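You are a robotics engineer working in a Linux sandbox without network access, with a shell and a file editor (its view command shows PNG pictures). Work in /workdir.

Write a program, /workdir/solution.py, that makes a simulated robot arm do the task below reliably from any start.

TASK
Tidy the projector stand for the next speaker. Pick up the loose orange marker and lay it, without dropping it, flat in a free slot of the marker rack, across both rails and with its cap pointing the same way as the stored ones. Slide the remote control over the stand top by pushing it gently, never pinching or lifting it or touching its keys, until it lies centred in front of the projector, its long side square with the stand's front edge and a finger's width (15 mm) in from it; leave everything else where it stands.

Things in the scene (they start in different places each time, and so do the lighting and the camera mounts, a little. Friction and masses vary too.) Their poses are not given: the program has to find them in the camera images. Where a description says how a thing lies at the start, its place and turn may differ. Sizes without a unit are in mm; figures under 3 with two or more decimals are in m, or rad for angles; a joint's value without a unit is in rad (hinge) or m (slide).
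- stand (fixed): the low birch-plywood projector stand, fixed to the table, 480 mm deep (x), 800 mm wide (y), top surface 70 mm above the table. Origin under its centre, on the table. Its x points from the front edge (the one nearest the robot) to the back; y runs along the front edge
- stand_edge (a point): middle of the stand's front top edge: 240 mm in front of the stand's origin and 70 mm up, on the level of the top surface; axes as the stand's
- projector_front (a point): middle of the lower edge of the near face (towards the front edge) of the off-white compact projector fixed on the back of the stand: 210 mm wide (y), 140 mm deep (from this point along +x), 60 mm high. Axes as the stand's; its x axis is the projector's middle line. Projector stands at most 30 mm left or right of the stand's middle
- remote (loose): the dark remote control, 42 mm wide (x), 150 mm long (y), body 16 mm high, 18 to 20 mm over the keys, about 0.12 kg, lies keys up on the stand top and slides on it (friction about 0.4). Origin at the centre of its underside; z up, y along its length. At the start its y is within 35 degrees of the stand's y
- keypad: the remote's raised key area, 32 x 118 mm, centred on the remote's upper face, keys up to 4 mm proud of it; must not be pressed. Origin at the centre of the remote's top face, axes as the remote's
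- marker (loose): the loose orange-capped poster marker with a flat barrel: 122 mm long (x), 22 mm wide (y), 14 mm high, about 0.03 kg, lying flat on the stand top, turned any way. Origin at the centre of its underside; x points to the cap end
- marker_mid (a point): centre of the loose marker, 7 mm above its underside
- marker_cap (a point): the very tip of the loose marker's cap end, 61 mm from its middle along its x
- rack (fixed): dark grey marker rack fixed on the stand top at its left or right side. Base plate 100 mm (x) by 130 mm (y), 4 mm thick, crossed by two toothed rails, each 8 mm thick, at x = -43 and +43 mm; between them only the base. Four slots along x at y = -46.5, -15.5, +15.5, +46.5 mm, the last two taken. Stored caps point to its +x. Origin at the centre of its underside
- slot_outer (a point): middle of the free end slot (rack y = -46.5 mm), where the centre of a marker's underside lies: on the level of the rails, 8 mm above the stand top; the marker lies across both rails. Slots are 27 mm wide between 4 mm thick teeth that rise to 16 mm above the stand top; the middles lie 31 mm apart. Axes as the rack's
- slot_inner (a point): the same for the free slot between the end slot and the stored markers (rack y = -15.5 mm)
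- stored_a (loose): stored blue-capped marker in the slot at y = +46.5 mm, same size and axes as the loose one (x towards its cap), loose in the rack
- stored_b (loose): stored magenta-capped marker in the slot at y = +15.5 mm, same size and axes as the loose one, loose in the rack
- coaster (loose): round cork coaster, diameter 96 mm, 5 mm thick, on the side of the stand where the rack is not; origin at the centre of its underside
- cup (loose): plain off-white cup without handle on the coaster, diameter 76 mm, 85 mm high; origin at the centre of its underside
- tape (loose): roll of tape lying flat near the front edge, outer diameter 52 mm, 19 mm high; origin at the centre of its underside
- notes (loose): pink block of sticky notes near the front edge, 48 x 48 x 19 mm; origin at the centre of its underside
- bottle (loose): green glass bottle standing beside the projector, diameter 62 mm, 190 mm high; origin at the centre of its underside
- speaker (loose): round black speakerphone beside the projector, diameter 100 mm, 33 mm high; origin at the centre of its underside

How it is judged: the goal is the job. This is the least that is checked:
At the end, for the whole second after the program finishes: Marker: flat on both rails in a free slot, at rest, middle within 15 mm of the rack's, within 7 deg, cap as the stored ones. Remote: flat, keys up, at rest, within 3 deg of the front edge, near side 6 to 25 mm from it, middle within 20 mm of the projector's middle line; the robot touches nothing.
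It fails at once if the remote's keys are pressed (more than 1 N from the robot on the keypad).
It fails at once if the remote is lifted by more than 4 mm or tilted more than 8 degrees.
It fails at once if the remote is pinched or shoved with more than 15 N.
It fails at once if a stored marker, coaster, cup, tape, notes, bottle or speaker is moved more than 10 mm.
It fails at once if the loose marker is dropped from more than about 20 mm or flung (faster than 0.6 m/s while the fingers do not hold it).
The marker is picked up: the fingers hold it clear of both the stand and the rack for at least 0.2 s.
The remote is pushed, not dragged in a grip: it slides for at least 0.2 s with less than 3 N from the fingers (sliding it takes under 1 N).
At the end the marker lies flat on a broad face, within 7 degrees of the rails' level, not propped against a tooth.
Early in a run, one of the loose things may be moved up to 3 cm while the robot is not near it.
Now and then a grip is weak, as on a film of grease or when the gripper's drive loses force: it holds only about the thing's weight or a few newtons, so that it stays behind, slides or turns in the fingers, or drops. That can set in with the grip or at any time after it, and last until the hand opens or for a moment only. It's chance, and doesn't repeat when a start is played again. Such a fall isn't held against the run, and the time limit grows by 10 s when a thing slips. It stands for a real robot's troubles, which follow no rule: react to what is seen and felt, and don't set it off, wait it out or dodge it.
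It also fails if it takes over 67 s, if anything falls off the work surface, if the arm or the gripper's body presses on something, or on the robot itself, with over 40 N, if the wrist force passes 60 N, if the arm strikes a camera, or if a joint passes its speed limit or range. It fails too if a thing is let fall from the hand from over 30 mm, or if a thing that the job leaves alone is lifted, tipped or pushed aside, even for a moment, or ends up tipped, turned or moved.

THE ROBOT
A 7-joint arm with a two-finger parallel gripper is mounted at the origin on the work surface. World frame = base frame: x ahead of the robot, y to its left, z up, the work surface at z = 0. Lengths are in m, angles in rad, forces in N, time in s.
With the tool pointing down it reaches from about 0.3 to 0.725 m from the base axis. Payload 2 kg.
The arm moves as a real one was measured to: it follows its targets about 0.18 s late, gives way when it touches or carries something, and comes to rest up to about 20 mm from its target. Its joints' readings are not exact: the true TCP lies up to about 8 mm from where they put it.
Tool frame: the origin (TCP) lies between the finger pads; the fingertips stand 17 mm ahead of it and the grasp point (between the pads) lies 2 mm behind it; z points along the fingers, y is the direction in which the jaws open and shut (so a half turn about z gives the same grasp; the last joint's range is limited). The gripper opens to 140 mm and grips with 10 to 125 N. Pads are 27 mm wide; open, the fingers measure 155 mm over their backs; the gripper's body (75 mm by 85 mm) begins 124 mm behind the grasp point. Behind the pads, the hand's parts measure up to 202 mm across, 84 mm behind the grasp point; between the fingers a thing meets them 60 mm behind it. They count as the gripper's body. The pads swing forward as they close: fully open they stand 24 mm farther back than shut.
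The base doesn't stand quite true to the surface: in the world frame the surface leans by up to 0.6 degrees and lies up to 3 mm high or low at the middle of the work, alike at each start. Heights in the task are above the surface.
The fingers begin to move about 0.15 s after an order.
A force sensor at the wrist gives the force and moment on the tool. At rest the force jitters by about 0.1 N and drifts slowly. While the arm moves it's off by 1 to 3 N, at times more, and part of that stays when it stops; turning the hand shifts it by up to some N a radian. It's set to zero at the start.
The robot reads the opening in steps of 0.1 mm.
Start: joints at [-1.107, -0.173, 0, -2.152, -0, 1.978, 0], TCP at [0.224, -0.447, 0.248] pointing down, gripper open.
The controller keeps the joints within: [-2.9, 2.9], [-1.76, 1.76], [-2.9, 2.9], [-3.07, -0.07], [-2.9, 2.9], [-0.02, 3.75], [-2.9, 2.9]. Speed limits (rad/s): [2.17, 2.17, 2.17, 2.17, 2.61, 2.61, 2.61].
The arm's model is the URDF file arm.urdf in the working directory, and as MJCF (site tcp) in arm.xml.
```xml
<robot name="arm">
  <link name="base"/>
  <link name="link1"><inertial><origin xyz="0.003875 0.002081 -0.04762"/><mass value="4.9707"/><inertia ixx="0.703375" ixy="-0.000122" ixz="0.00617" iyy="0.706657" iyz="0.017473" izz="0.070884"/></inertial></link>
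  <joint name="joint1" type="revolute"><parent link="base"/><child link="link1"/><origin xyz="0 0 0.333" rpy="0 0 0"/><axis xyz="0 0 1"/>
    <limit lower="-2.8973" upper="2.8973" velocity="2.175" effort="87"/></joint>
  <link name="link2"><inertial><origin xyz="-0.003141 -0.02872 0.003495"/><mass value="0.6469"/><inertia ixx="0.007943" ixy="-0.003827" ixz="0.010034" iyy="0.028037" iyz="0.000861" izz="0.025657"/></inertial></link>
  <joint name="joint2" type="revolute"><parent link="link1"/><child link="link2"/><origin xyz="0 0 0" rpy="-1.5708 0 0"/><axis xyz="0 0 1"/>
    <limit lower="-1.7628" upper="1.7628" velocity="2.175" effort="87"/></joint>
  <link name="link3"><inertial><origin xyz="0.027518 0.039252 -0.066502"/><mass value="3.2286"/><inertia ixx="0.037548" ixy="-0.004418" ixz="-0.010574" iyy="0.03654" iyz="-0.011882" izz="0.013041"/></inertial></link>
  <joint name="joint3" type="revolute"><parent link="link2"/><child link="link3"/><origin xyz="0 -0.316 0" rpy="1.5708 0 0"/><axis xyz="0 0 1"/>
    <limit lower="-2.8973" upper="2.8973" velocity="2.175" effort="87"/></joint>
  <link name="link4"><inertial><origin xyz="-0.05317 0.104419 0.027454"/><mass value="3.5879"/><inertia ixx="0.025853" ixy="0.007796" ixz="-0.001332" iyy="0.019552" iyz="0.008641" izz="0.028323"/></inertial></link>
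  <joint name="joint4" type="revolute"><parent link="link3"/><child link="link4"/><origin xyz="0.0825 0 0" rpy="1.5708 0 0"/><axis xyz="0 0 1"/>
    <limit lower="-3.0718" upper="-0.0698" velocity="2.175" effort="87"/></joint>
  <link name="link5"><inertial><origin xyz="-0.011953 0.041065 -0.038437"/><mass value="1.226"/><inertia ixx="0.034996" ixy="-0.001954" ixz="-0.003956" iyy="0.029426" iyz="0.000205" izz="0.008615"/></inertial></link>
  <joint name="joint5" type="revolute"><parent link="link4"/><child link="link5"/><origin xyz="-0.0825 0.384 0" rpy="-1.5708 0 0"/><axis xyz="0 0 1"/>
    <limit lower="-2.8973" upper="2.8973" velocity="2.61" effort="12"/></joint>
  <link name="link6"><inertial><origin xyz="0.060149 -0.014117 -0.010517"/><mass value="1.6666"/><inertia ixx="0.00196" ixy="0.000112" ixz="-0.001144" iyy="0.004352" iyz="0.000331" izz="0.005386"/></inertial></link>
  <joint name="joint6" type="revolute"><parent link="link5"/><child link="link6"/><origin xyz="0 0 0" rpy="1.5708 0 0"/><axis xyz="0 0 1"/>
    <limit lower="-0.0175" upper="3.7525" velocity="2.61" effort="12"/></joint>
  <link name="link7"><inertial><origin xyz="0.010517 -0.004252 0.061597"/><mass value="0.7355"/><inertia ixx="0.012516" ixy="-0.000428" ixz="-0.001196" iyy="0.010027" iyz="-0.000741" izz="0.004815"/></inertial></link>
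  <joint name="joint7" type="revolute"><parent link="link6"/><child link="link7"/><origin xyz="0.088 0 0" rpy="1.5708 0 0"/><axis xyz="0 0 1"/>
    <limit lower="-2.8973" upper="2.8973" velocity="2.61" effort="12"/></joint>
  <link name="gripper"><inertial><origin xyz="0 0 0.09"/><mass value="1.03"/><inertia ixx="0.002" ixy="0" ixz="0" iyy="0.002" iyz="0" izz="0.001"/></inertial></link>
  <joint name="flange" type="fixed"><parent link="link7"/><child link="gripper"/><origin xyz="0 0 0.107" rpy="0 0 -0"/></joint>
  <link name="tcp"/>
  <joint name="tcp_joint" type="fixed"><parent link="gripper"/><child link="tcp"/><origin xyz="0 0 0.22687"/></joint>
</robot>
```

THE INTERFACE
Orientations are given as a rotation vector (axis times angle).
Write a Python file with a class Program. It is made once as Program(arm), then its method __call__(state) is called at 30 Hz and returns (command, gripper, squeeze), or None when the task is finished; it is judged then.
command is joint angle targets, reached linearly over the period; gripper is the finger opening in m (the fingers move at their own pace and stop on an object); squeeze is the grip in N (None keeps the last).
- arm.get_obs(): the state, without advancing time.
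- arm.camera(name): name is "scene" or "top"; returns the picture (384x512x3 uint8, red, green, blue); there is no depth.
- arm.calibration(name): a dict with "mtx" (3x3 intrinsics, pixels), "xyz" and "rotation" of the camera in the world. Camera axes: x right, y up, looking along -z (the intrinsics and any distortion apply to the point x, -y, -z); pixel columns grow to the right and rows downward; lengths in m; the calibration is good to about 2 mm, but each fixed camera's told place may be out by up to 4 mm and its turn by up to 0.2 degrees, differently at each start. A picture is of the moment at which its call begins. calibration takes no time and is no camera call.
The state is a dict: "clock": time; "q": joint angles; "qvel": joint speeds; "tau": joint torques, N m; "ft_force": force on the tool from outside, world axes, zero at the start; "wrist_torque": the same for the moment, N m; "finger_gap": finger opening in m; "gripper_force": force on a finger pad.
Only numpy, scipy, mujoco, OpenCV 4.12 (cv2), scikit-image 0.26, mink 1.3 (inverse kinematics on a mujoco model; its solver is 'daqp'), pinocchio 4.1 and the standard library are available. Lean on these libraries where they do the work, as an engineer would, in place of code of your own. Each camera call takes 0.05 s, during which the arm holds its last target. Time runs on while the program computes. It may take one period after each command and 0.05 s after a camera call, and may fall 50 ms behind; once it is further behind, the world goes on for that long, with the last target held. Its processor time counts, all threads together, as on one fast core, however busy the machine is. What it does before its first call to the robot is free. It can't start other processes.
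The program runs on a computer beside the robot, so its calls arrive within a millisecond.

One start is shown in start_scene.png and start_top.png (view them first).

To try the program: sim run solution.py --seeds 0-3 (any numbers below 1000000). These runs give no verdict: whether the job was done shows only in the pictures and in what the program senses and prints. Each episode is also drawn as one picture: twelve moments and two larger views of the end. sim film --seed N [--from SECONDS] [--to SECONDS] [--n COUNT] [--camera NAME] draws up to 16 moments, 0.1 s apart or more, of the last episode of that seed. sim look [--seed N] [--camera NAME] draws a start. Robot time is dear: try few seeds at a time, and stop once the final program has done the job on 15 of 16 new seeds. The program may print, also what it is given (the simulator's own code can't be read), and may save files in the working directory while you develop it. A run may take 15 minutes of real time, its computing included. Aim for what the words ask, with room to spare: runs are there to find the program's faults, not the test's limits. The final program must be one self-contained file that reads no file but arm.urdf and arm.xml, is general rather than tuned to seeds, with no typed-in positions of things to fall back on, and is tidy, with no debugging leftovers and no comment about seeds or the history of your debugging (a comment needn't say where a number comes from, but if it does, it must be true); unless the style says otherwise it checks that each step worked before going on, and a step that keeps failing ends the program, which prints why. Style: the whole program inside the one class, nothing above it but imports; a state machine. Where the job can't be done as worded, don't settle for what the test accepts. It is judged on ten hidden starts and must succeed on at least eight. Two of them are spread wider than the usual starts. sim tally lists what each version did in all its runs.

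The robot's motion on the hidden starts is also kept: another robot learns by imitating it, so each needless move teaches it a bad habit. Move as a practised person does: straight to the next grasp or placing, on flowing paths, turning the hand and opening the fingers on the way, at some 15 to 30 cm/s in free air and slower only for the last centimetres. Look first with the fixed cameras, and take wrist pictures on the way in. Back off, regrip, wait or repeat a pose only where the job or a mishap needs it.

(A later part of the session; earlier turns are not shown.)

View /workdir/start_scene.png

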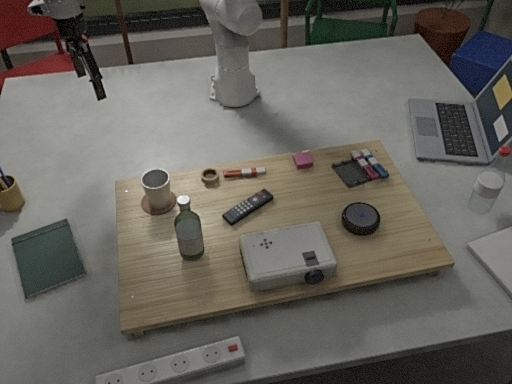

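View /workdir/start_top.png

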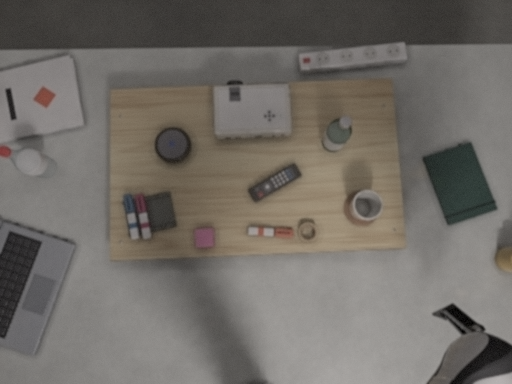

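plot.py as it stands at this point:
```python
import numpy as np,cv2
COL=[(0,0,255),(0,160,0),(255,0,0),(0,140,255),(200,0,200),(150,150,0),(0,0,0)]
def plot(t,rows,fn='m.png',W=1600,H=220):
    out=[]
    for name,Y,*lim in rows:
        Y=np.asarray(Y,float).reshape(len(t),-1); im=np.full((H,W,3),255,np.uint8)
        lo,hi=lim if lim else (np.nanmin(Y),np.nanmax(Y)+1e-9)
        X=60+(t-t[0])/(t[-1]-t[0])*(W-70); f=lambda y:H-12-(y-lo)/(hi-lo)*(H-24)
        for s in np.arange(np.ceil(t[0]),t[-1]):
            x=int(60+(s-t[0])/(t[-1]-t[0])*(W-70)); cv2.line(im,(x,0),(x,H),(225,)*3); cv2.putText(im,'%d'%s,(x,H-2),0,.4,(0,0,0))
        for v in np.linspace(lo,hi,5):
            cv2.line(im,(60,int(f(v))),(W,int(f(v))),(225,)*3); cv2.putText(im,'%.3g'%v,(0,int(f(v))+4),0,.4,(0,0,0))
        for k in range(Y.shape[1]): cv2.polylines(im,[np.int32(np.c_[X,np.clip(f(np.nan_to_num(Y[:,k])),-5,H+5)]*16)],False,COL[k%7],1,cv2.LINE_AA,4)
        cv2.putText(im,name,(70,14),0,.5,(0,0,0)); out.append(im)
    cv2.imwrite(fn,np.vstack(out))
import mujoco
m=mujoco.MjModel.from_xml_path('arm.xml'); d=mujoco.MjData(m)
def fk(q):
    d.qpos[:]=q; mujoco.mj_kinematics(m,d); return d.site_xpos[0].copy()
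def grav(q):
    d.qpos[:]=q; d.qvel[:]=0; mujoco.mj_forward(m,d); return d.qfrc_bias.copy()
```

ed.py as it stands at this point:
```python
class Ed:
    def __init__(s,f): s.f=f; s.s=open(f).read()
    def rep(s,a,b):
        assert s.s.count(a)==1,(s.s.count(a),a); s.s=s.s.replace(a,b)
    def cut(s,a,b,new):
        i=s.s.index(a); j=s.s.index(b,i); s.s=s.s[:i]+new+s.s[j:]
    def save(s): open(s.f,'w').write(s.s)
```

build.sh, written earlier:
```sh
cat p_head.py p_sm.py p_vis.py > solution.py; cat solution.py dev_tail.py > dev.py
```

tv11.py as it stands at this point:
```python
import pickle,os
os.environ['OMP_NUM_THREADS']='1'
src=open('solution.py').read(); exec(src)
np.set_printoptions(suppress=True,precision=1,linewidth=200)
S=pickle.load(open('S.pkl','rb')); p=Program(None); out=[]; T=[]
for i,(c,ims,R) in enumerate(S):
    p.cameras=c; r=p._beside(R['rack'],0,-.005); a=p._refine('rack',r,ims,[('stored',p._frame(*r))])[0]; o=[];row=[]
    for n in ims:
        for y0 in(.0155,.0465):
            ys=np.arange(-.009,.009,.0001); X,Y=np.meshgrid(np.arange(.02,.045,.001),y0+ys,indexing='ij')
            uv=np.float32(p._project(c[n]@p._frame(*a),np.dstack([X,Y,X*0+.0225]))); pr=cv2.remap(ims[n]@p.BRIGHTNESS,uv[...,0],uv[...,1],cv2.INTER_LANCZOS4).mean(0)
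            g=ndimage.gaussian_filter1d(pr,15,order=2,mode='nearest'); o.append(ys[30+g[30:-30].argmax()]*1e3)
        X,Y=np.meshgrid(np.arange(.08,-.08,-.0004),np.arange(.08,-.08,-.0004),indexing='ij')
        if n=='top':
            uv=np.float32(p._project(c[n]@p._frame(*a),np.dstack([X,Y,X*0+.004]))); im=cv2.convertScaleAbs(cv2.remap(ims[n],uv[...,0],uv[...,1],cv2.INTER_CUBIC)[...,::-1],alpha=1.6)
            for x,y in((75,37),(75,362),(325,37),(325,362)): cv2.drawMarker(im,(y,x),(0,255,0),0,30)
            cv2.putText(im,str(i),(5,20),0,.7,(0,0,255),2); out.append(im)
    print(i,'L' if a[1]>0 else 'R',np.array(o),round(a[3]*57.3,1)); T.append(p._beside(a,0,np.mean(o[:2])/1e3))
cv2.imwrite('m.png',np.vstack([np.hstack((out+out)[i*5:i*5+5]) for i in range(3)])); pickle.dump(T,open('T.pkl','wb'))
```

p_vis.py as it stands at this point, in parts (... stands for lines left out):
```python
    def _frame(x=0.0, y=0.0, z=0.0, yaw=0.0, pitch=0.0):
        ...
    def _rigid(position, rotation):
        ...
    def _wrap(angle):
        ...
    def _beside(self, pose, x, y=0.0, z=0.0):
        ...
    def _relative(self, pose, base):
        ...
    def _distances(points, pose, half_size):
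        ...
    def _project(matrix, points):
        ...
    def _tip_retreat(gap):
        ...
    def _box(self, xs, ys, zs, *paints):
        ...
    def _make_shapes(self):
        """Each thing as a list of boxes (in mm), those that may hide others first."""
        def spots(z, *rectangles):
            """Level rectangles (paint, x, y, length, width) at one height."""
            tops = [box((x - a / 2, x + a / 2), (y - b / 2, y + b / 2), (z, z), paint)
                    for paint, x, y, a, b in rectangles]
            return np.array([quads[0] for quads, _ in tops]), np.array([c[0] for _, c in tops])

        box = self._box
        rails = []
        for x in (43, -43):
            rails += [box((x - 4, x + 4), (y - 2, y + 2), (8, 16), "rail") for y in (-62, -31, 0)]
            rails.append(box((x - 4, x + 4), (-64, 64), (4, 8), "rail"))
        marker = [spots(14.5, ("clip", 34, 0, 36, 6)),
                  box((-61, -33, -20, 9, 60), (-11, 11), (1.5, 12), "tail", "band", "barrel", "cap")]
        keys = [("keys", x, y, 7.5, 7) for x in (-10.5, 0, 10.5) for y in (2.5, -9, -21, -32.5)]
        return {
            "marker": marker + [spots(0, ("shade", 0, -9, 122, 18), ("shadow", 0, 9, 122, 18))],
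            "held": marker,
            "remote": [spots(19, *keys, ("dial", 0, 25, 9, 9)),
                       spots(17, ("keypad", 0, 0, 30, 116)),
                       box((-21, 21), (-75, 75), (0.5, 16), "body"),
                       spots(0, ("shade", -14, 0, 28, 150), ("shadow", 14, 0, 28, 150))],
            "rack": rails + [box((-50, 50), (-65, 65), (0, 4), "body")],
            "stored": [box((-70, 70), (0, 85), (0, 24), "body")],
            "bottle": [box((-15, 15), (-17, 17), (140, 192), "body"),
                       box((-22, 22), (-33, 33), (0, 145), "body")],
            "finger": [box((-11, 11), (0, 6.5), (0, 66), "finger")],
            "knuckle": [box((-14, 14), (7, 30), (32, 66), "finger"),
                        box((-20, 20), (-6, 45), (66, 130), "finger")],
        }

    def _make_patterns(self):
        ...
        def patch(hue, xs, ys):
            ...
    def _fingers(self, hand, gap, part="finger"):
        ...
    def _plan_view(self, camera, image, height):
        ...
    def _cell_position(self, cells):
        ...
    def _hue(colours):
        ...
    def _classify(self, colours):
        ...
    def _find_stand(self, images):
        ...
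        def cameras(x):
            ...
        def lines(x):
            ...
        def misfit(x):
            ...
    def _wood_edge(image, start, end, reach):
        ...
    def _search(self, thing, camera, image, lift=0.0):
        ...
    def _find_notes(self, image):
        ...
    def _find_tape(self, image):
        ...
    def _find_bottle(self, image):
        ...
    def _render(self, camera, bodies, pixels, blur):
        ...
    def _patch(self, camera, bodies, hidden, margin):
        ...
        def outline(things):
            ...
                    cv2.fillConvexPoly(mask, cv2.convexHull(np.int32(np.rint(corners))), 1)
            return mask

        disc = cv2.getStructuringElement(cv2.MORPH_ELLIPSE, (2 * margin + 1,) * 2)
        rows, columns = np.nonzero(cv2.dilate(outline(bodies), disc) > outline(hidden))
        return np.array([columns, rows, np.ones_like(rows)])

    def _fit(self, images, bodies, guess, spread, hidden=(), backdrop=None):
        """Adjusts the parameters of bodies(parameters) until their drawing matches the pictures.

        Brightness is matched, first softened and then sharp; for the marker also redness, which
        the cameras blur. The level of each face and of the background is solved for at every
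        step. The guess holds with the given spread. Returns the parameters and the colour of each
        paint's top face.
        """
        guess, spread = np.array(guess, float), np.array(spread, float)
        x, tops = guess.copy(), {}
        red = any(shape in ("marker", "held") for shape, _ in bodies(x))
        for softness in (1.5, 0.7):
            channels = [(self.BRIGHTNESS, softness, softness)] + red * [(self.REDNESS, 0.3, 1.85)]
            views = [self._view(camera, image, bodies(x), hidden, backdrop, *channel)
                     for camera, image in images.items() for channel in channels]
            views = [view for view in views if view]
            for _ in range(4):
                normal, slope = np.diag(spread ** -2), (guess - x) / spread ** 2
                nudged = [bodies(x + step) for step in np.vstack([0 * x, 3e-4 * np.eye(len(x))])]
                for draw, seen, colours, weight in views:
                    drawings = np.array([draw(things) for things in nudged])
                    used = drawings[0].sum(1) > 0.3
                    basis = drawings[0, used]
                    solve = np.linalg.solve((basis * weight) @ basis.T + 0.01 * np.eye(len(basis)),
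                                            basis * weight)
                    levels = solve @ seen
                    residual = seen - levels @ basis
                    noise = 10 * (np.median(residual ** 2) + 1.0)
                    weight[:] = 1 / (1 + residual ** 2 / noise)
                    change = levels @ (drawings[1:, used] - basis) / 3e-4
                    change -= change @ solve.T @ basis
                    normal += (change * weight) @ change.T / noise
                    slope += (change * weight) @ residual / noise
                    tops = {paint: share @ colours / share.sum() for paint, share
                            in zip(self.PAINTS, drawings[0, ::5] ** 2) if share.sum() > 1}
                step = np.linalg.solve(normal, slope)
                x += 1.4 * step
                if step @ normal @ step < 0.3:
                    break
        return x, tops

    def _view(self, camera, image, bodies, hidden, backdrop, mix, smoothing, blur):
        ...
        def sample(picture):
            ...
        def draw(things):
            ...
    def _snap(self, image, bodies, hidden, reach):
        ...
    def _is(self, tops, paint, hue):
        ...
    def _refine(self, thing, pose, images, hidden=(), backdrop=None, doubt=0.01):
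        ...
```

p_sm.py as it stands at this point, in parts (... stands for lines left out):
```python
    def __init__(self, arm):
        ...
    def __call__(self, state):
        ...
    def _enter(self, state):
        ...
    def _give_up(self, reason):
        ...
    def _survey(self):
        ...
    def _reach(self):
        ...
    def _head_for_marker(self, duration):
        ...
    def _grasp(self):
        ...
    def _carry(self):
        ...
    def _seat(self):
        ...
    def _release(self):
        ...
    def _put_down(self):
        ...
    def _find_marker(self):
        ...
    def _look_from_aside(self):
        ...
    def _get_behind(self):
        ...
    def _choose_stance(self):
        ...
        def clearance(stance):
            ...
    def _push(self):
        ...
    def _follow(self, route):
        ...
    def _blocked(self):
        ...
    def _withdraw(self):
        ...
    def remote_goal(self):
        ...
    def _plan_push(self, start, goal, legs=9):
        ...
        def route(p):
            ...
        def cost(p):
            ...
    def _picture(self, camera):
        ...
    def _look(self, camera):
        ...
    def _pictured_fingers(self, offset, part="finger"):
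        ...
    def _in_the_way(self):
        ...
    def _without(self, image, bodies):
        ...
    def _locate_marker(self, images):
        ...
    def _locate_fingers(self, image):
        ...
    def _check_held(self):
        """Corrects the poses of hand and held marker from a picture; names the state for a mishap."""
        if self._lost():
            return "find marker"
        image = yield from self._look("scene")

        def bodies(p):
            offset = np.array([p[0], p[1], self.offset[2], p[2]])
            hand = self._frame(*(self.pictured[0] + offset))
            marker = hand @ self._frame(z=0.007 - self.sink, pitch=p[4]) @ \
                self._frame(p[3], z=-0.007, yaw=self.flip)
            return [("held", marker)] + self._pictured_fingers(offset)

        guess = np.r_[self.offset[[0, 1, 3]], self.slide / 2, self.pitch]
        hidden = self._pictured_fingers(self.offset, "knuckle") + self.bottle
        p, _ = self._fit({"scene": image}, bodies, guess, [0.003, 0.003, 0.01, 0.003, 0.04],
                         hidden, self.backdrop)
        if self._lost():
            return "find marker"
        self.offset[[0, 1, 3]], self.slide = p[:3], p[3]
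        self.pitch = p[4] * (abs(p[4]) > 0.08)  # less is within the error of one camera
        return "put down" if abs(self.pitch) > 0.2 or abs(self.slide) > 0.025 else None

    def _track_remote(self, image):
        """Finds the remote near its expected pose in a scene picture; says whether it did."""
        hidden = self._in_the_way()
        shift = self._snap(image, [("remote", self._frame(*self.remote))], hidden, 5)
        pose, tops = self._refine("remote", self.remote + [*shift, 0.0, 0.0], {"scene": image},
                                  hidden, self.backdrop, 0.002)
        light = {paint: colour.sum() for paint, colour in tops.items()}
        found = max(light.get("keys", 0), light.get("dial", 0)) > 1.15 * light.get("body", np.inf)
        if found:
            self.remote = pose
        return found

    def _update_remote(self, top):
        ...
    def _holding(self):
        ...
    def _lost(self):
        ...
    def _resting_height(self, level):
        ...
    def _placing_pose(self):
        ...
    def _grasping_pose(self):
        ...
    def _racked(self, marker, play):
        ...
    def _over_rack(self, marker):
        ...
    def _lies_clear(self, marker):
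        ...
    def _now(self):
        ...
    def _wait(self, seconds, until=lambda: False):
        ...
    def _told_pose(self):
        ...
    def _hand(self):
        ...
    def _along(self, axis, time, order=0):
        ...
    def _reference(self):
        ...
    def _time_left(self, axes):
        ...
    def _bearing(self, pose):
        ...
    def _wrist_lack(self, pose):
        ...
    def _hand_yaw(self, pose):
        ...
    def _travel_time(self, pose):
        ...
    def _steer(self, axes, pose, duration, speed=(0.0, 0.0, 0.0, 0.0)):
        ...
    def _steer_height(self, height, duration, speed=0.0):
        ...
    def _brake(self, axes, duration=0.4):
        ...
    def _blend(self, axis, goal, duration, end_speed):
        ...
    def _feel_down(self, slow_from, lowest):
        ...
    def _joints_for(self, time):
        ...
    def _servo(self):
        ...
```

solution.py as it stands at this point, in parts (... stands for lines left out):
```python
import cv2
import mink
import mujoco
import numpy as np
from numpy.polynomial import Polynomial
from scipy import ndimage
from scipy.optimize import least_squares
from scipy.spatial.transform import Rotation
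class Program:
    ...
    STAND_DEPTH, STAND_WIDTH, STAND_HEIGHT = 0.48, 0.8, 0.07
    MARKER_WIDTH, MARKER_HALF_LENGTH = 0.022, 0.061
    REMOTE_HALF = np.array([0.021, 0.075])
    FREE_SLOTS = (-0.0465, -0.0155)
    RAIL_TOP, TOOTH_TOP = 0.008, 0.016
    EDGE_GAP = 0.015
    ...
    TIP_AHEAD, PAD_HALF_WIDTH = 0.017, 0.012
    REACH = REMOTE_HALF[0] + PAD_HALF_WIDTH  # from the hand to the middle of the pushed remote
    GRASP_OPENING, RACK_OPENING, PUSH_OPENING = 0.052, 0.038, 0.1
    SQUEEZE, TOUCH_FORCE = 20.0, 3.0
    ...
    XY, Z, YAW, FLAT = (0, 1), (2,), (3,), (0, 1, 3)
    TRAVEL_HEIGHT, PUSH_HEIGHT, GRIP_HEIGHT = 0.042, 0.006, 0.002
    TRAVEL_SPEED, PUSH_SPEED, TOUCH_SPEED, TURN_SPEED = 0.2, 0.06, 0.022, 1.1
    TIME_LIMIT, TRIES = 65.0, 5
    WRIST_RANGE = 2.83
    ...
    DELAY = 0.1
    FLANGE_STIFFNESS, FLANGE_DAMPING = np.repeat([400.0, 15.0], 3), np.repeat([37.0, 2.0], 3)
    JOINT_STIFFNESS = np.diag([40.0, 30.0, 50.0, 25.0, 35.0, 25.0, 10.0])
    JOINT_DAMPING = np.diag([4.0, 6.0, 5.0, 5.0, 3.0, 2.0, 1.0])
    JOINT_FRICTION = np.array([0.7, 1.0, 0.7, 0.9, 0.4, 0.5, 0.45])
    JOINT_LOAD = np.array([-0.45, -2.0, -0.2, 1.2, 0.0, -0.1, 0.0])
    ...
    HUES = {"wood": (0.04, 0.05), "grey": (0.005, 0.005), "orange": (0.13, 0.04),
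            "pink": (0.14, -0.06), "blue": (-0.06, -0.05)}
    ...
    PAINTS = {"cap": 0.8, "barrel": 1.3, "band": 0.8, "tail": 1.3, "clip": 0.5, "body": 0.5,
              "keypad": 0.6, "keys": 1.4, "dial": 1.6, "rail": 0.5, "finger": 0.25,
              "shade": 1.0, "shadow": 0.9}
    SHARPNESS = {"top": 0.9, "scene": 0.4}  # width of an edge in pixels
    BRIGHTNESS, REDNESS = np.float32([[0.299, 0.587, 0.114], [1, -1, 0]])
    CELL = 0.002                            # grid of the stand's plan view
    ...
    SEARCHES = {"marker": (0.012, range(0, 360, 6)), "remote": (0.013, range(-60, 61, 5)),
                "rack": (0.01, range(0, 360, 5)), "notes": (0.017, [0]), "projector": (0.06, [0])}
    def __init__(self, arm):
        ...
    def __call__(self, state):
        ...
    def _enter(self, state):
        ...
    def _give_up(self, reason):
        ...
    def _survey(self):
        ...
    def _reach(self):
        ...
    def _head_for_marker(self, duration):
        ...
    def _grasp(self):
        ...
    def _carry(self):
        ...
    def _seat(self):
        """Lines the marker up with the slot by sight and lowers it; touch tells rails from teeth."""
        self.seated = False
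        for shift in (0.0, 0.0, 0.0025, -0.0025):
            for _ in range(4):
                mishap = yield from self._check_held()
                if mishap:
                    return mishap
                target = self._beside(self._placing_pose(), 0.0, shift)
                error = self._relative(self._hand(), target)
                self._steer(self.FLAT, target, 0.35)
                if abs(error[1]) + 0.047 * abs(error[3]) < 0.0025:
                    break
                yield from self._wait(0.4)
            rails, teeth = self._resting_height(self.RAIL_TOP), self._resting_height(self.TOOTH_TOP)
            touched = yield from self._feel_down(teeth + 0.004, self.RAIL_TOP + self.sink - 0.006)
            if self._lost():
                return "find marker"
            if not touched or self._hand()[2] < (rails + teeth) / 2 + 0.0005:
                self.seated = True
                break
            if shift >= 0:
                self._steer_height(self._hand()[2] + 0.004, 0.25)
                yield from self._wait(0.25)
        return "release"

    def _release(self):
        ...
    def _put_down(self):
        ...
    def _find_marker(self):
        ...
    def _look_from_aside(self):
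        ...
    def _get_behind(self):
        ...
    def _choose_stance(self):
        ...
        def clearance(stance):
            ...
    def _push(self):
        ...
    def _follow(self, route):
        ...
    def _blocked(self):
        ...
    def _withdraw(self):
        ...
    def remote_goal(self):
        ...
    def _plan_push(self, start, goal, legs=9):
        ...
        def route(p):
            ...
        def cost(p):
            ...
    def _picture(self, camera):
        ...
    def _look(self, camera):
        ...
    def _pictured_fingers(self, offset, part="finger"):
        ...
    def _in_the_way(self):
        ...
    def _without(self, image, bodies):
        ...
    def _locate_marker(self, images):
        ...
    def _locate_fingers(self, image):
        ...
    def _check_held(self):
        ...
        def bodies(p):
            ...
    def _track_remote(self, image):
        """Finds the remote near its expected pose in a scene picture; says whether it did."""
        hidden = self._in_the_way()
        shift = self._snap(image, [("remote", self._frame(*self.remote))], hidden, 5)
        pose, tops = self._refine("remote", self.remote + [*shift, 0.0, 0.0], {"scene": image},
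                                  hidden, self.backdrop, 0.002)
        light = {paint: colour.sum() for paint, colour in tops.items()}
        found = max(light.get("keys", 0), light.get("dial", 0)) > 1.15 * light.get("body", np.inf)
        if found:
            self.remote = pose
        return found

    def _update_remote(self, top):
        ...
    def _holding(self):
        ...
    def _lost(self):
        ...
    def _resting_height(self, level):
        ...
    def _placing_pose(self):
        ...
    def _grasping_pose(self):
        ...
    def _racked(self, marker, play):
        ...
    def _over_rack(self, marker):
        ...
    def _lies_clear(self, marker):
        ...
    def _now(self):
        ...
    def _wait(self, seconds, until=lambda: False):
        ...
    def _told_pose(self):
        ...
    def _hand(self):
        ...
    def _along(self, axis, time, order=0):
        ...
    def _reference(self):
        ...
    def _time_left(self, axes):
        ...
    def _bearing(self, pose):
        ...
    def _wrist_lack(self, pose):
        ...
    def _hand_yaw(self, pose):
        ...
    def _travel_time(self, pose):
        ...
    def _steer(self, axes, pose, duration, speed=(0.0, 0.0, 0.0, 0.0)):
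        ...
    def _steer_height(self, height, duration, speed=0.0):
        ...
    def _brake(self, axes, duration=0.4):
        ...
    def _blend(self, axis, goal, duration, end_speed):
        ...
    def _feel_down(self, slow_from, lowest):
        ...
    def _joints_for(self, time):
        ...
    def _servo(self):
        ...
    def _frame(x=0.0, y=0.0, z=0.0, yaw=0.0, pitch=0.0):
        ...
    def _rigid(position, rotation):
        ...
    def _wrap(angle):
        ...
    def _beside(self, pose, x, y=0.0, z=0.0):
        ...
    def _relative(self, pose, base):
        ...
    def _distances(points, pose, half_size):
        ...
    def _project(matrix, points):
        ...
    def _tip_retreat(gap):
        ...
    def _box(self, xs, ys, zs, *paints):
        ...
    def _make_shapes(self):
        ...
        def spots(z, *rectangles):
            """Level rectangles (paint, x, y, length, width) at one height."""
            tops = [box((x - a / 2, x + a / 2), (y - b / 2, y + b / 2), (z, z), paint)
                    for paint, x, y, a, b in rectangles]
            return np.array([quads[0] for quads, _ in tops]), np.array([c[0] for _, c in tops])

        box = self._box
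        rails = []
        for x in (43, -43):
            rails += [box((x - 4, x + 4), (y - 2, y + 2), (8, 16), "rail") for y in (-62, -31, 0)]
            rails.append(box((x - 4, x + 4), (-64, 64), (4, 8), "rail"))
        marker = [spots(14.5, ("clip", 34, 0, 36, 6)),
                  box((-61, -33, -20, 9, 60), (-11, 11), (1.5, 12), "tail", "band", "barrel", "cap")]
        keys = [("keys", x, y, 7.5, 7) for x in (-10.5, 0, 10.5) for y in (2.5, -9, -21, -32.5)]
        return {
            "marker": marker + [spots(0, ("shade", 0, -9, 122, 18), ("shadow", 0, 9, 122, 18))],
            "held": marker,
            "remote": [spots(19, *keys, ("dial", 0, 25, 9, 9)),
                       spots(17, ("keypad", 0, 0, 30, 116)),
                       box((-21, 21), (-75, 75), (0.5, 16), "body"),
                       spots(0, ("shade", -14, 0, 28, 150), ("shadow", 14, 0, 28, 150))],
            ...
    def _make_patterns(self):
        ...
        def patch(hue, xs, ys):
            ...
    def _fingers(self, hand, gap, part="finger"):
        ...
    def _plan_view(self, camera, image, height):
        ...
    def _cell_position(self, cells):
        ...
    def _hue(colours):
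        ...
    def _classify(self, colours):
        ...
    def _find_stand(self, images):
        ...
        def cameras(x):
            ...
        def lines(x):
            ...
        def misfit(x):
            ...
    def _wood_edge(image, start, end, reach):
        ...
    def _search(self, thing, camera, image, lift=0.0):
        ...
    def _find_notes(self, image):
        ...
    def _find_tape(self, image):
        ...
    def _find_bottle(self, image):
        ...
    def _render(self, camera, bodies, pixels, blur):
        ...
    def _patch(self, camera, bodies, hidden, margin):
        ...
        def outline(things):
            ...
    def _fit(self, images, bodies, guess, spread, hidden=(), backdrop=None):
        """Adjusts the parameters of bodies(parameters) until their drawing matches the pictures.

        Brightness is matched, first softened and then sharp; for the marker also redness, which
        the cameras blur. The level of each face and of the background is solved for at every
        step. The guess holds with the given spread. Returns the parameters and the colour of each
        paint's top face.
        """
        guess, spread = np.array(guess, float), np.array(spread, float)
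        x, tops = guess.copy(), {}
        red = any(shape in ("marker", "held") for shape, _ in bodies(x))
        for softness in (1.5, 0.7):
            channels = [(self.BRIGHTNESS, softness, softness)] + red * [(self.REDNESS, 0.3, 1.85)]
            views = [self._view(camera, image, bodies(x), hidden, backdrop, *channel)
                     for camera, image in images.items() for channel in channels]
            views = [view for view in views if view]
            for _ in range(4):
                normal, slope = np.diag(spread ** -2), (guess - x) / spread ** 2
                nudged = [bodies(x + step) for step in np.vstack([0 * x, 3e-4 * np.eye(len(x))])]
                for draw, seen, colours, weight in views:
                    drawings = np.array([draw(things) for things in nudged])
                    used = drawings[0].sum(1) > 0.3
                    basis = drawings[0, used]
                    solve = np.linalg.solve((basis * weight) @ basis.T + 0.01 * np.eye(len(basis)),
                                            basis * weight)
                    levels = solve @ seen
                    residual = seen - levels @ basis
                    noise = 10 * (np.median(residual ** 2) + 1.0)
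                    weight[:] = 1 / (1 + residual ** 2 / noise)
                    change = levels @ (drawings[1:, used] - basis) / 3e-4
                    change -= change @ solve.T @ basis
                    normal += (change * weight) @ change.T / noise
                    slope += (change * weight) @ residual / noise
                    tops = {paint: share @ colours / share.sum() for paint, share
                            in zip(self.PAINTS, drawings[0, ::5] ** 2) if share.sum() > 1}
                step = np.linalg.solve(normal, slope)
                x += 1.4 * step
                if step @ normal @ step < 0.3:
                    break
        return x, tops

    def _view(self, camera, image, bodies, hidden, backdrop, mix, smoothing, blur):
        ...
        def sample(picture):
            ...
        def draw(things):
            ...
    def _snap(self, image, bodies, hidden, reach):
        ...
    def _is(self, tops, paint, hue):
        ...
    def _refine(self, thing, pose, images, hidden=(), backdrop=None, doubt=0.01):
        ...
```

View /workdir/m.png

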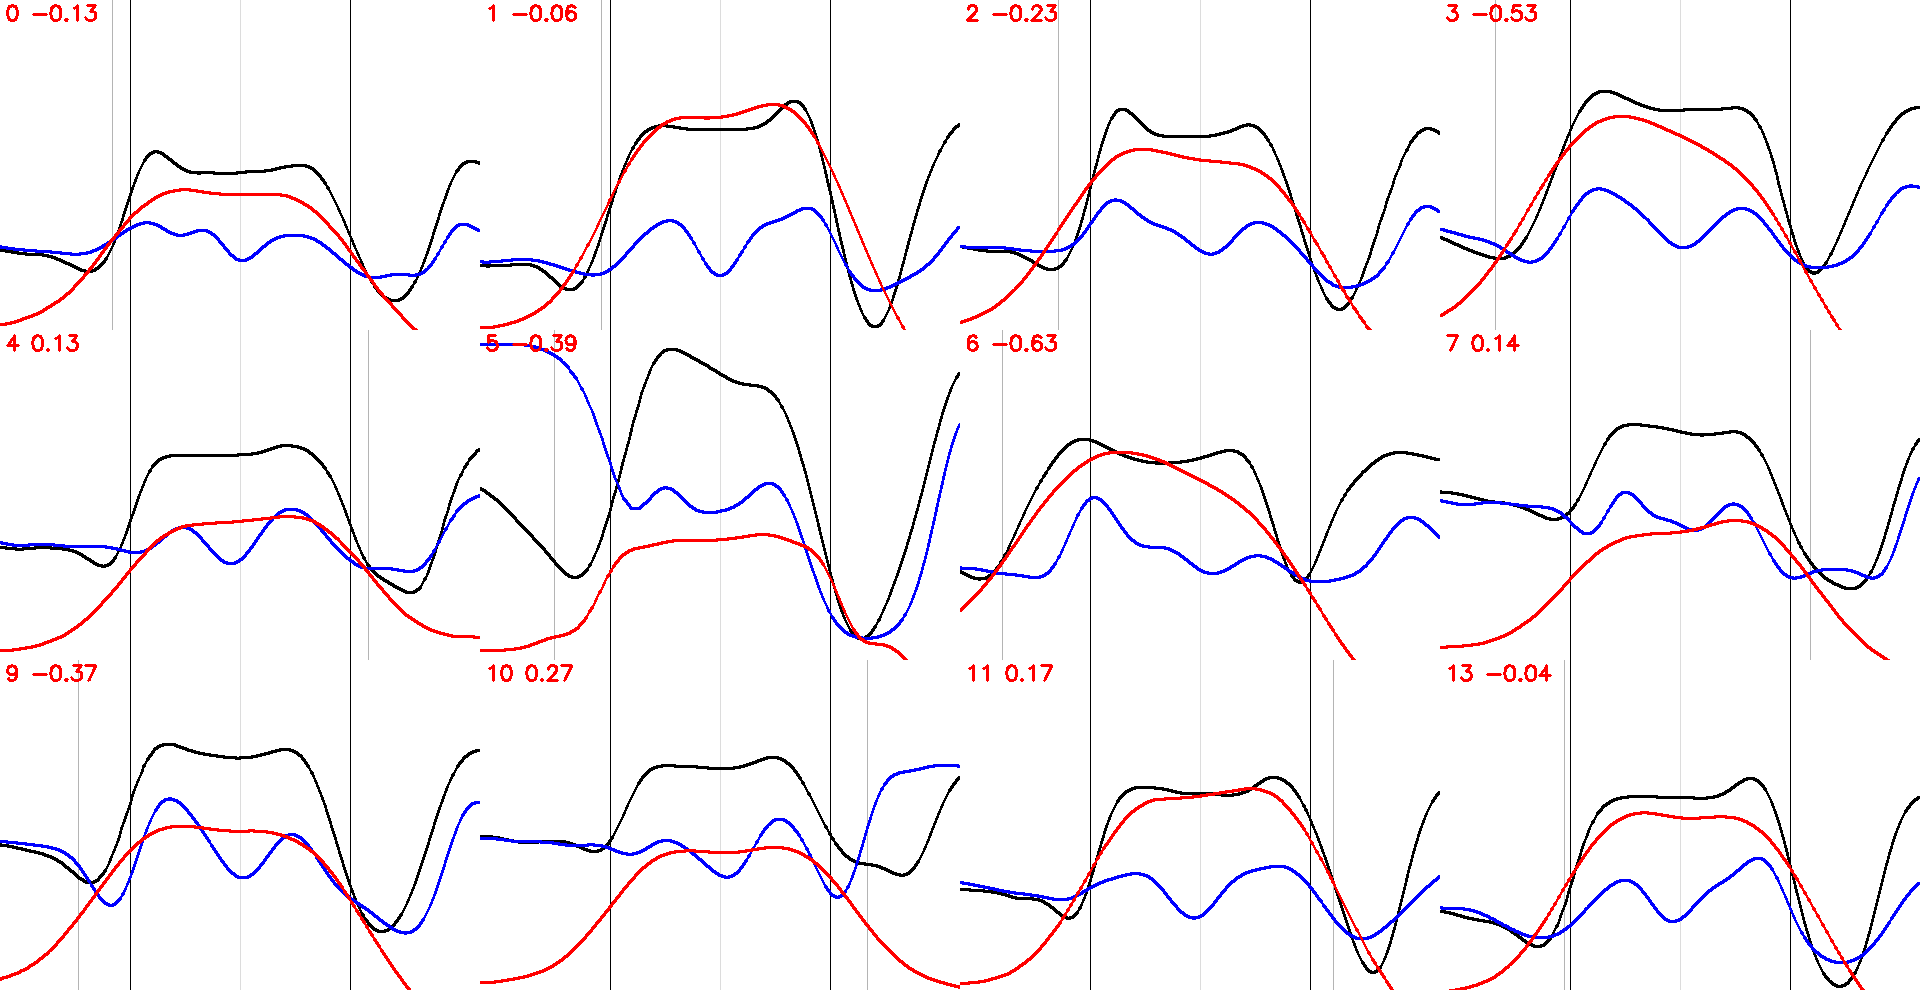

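```bash
cd /workdir; cat > an6.py <<'E'
import pickle,glob; from plot import *
D=pickle.load(open(glob.glob('logs/*_9553.pkl')[0],'rb')); L=[l for l in D['L'] if 6.5<l[0]['clock']<11]
t=np.array([l[0]['clock'] for l in L]); F=np.array([l[0]['ft_force'] for l in L]); M=np.array([l[0]['wrist_torque'] for l in L]); F-=F[:5].mean(0); M-=M[:5].mean(0)
print(np.linalg.lstsq(F,M,rcond=None)[0])
plot(t,[('F',F),('M',M),('Mtip',M-np.cross([0,0,-.235],F)),('z',[l[2][2] for l in L])])
E
python an6.py
cat > var.py <<'E'
import os; os.environ['OMP_NUM_THREADS']='1'
import glob,pickle,sys,numpy as np,refit
from multiprocessing import Pool
np.set_printoptions(suppress=True,precision=1,linewidth=220)
src=open('solution.py').read(); Ds=[pickle.load(open(f,'rb')) for f in sorted(glob.glob('logs/*'))]
def use(reps):
    s=src
    for a,b in reps: assert a in s,a; s=s.replace(a,b)
    g={}; exec(s,g); refit.Program=g['Program']
def remote(v):
    name,reps=v; use(reps); rng=np.random.default_rng(0); out=name; A=[]
    for D in Ds:
        o=[]; Fs=[F for F in D['F'] if F['state']=='push'][3:]
        for F in Fs:
            h=F['pictured'][0]+F['offset']*[1,1,1,0]
            if refit.Program(None)._relative(np.r_[F['x'][:2],0,0],h)[0]<-.044: continue
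            for k in range(2):
                p=refit.setup(D,F); g=p._beside(h*[1,1,0,1],-.034); g[1]=F['x'][1]; p.remote=g+rng.normal(size=4)*[.002,.002,0,.015]
                p._track_remote(np.float32(F['images']['scene'])); o.append((p._relative(p.remote,F['pictured'][0])*[1e3,1e3,1,57.3])[[0,3]])
        o=np.array(o); out+='  %s±%s'%(o.mean(0),o.std(0)); A.append(o.std(0))
    return '%s %s'%(np.round(np.mean(A,0),2).tolist(),out)
SK=('''box((-21, 21), (-75, 75), (0.5, 16), "body"),
                       spots(0, ("shade", -14, 0, 28, 150), ("shadow", 14, 0, 28, 150))]''','box((-21, 21), (-75, 75), (0.5, 16), "body")]')
HID=('''        hidden = self._in_the_way()
        shift''','''        self.shapes["foot"]=[self._box((24, 50), (-90, 90), (0, 8), "body")]
        hidden = self._in_the_way()
        shift''')
HID2=('''                                  hidden, self.backdrop, 0.002)''','''                                  hidden+[("foot",self._frame(*(self.remote + [*shift, 0.0, 0.0])))], self.backdrop, 0.002)''')
NS=("for softness in (1.5, 0.7)","for softness in (0.7,)"); IT=("for _ in range(4):\n                normal","for _ in range(8):\n                normal"); LR=("10 * (np.median(residual ** 2) + 1.0)","10 * (np.mean(residual ** 2) + 1.0)")
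if __name__=='__main__':
    V=[('base',[]),('noskirt',[SK]),('foot',[SK,HID,HID2]),('nosoft',[NS,IT]),('nosoft noskirt',[NS,IT,SK]),('nosoft foot',[NS,IT,SK,HID,HID2]),('nosoft foot mean',[NS,IT,SK,HID,HID2,LR]),('nosoft mean',[NS,IT,LR])]
    print(*Pool(4).map(remote,V),sep='\n')
E
python var.py
```

View /workdir/m.png

```text
[[-0.00890896 -0.03800185  0.01811297]
 [ 0.05940975 -0.03213595 -0.01057747]
 [-0.02122946  0.06873314  0.00651473]]
[1.86, 1.22] base  [-38.1  -1.5]±[1.3 0.5]  [-37.4  -2.3]±[2.1 0.7]  [-38.6  -3.3]±[1.8 1.3]  [-39.3  -4.4]±[2.2 2.4]
[1.78, 1.34] noskirt  [-37.2  -1.2]±[1.1 0.6]  [-37.5  -2.3]±[3.  1.5]  [-38.4  -3.1]±[1.5 1.6]  [-38.9  -3.8]±[1.6 1.7]
[0.96, 0.99] foot  [-38.1  -3.1]±[0.8 1.1]  [-40.4  -2.7]±[1.1 0.8]  [-39.8  -2.2]±[1.1 1. ]  [-40.6  -2.4]±[0.9 1.1]
[1.79, 1.14] nosoft  [-38.2  -1.6]±[1.2 0.5]  [-36.9  -2.1]±[2.3 0.8]  [-38.4  -3.3]±[1.8 1.3]  [-39.7  -3.9]±[1.8 1.9]
[1.81, 1.1] nosoft noskirt  [-37.5  -1.2]±[1.2 0.6]  [-38.7  -2.4]±[3.2 1. ]  [-38.7  -2.7]±[1.4 1.1]  [-39.   -3.6]±[1.5 1.7]
[0.92, 0.93] nosoft foot  [-38.1  -3.4]±[0.8 1. ]  [-40.3  -2.6]±[1.1 0.7]  [-39.7  -2.2]±[1. 1.]  [-40.2  -2.5]±[0.8 1. ]
[0.94, 0.82] nosoft foot mean  [-37.9  -2.8]±[0.7 0.7]  [-40.1  -2.8]±[1.2 0.6]  [-39.7  -2.1]±[1.1 0.8]  [-40.3  -2.5]±[0.8 1.1]
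[1.62, 1.04] nosoft mean  [-37.8  -1.2]±[1.3 0.3]  [-37.1  -2.1]±[1.9 0.8]  [-38.4  -3. ]±[1.6 1.2]  [-39.2  -3.8]±[1.7 1.9]
```

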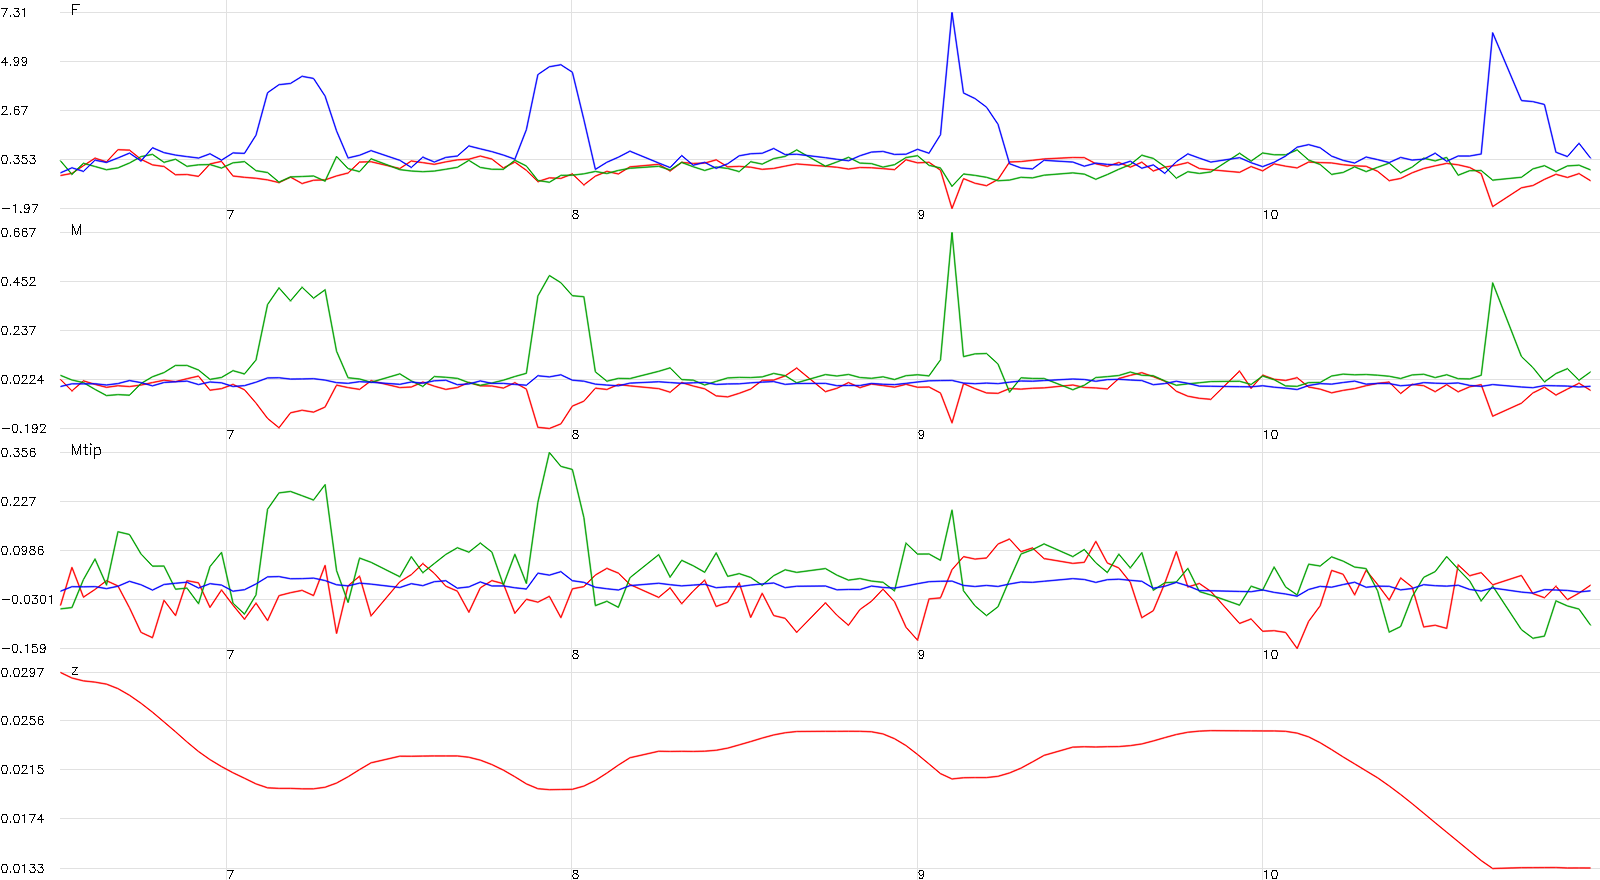

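```bash
cd /workdir; python - <<'E'
from ed import Ed
v=Ed('p_vis.py')
v.rep('(-11, 11), (1.5, 12), "tail"','(-10.4, 10.4), (3, 10.5), "tail"'); v.rep('spots(14.5, ("clip", 34, 0, 36, 6))','spots(14, ("clip", 34, 0, 36, 5))')
v.rep('''box((-21, 21), (-75, 75), (0.5, 16), "body"),
                       spots(0, ("shade", -14, 0, 28, 150), ("shadow", 14, 0, 28, 150))],''','''box((-21, 21), (-75, 75), (0.5, 16), "body")],
            "remote's foot": [box((24, 50), (-90, 90), (0, 8), "body")],''')
v.rep("hidden=(), backdrop=None):\n        \"\"\"Adjusts","hidden=(), backdrop=None):\n        \"\"\"Adjusts")
v.rep("        for softness in (1.5, 0.7):","        for softness in (1.5, 0.7) if spread[0] > 0.002 else (0.7, 0.7):")
v.rep("10 * (np.median(residual ** 2) + 1.0)","10 * (np.average(residual ** 2, weights=weight) + 1.0)")
v.save()
s=Ed('p_sm.py')
s.rep('''        pose, tops = self._refine("remote", self.remote + [*shift, 0.0, 0.0], {"scene": image},
                                  hidden, self.backdrop, 0.002)''','''        pose = self.remote + [*shift, 0.0, 0.0]
        hidden.append(("remote's foot", self._frame(*pose)))  # the hand's shadow blurs that edge
        pose, tops = self._refine("remote", pose, {"scene": image}, hidden, self.backdrop, 0.002)''')
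s.rep("[0.003, 0.003, 0.01, 0.003, 0.04]","[0.003, 0.003, 0.03, 0.003, 0.04]")
s.save()
E
sh build.sh; cat > var2.py <<'E'
from var import *
def held(v):
    name,reps=v; use(reps); out='== '+name
    for D in Ds:
        out+='\n'
        for F in D['F']:
            if F['state'] not in('carry','seat'): continue
            p=refit.setup(D,F); p.offset[[0,1,3]]=F['x'][:3]; p.offset[3]=-.02; p.slide=0; p.offset[0]=-.005; refit.drive(p._check_held())
            m=p._relative(p._beside(p.pictured[0]+p.offset,p.slide),p.slot+[0,0,0,p.flip])
            out+=' [%.1f %.1f %.1f s%.0f]'%(*p.offset[[0,1,3]]*[1e3,1e3,57.3],p.slide*1e3)+('(f%.1f r%.1f)'%((m[1]+.043*m[3])*1e3,(m[1]-.043*m[3])*1e3) if F['state']=='seat' else '')
    return out
if __name__=='__main__':
    print(*Pool(4).map(held,[('new',[]),('old shape',[('(-10.4, 10.4), (3, 10.5)','(-11, 11), (1.5, 12)')]),('long',[IT]),('tight slide',[('0.03, 0.003, 0.04]','0.03, 0.001, 0.02]')])]),sep='\n')
    print(remote(('now',[])))
E
python var2.py; OMP_NUM_THREADS=1 python tv.py | tail -3
```

```text
== new
 [-8.5 8.9 -2.0 s2] [-2.2 8.3 -1.0 s4] [-3.8 8.8 -0.2 s-1] [-5.0 8.9 -0.0 s0](f1.0 r0.2) [-2.8 8.9 -1.1 s0] [-2.7 8.9 -0.4 s1](f0.9 r0.1)
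 [-8.8 1.1 -1.5 s1] [-6.1 2.0 -2.9 s-1] [-7.1 -0.1 -1.9 s-3](f-2.3 r0.2)
 [-8.1 0.7 -2.0 s1] [-7.2 -0.4 -0.7 s-1] [-4.0 -0.4 -1.6 s3](f-1.7 r0.7) [-3.7 -0.4 -1.5 s3](f0.1 r1.8) [-4.5 -0.5 -2.0 s1](f-0.2 r1.7) [-4.8 -0.2 -2.0 s2](f4.3 r5.4) [-5.1 -0.2 -2.2 s1](f4.2 r5.1) [-4.4 -0.7 -1.5 s2](f-1.7 r-2.2)
 [-3.7 3.4 -2.0 s1] [-4.5 -0.1 -2.6 s0] [-3.3 -0.1 -3.3 s1](f-2.6 r0.6)
== old shape
 [-9.5 8.4 -2.2 s-0] [-1.8 8.4 -1.4 s5] [-3.4 9.3 -0.4 s-0] [-4.0 9.0 0.0 s1](f1.1 r0.3) [-1.5 8.9 -1.0 s-0] [-2.3 8.9 -0.4 s2](f0.9 r0.0)
 [-7.4 1.9 -0.2 s3] [-6.0 1.8 -2.4 s-0] [-6.3 -0.6 -1.8 s-3](f-2.7 r-0.3)
 [-6.7 1.3 -0.5 s2] [-6.7 -0.7 -1.0 s-0] [-3.5 -1.0 -1.1 s4](f-1.9 r-0.3) [-3.0 -1.1 -1.4 s4](f-0.6 r0.9) [-3.4 -1.3 -2.0 s2](f-1.1 r0.7) [-3.4 -1.2 -1.9 s3](f3.2 r4.1) [-3.8 -1.1 -1.9 s3](f3.4 r3.8) [-3.2 -1.5 -1.3 s3](f-2.4 r-3.3)
 [-2.7 2.9 -1.9 s1] [-4.2 -0.4 -2.8 s-0] [-2.6 -0.9 -3.5 s1](f-2.2 r1.3)
== long
 [-8.5 8.9 -2.0 s2] [-2.2 8.3 -1.0 s4] [-3.8 8.8 -0.2 s-1] [-5.0 8.9 -0.0 s0](f1.0 r0.2) [-3.6 8.7 -0.5 s1] [-2.7 8.9 -0.4 s1](f0.9 r0.1)
 [-8.8 1.1 -1.5 s1] [-6.1 2.0 -2.9 s-1] [-7.1 -0.1 -1.9 s-3](f-2.3 r0.2)
 [-8.1 0.7 -2.0 s1] [-7.2 -0.4 -0.7 s-1] [-4.0 -0.4 -1.6 s3](f-1.7 r0.7) [-3.7 -0.4 -1.5 s3](f0.1 r1.8) [-4.5 -0.5 -2.0 s1](f-0.2 r1.7) [-4.8 -0.2 -2.0 s2](f4.3 r5.4) [-5.1 -0.2 -2.2 s1](f4.2 r5.1) [-4.4 -0.7 -1.5 s2](f-1.7 r-2.2)
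 [-3.7 3.4 -2.0 s1] [-4.5 -0.1 -2.6 s0] [-3.3 -0.1 -3.3 s1](f-2.6 r0.6)
== tight slide
 [-9.6 8.1 -1.7 s0] [-1.7 8.1 -1.7 s1] [-4.2 9.1 -0.3 s-0] [-4.8 9.6 -0.9 s0](f1.0 r1.6) [-2.8 8.7 -0.2 s0] [-2.4 9.0 -0.6 s-0](f0.8 r0.3)
 [-8.8 0.6 -1.1 s0] [-6.6 2.1 -2.7 s-0] [-7.9 0.2 -1.9 s-0](f-2.3 r0.3)
 [-8.0 0.0 -1.2 s0] [-7.5 -0.3 -0.9 s-0] [-4.1 -0.2 -1.0 s0](f-0.9 r0.5) [-3.0 -0.1 -0.7 s0](f0.9 r1.5) [-4.5 -0.4 -1.3 s0](f0.5 r1.4) [-5.0 0.0 -1.5 s0](f5.0 r5.3) [-6.1 0.1 -1.6 s-0](f5.1 r5.2) [-4.9 -0.5 -0.9 s0](f-0.9 r-2.4)
 [-3.2 3.3 -2.0 s0] [-4.5 -0.2 -2.2 s-0] [-3.4 -0.1 -3.1 s0](f-2.5 r0.5)
[0.93, 0.88] now  [-37.9  -2.8]±[0.8 0.9]  [-40.2  -2.8]±[1.1 0.7]  [-39.8  -2.1]±[1.  0.9]  [-40.4  -2.5]±[0.8 1.1]
marker [ 0.   -0.44  0.    0.02] [1.43 1.61 0.   0.8 ]
remote [ 0.81  0.05  0.   -0.03] [1.59 0.66 0.   0.56]
rack [ 1.28 -0.99  0.    0.02] [2.15 0.55 0.   0.39]
```

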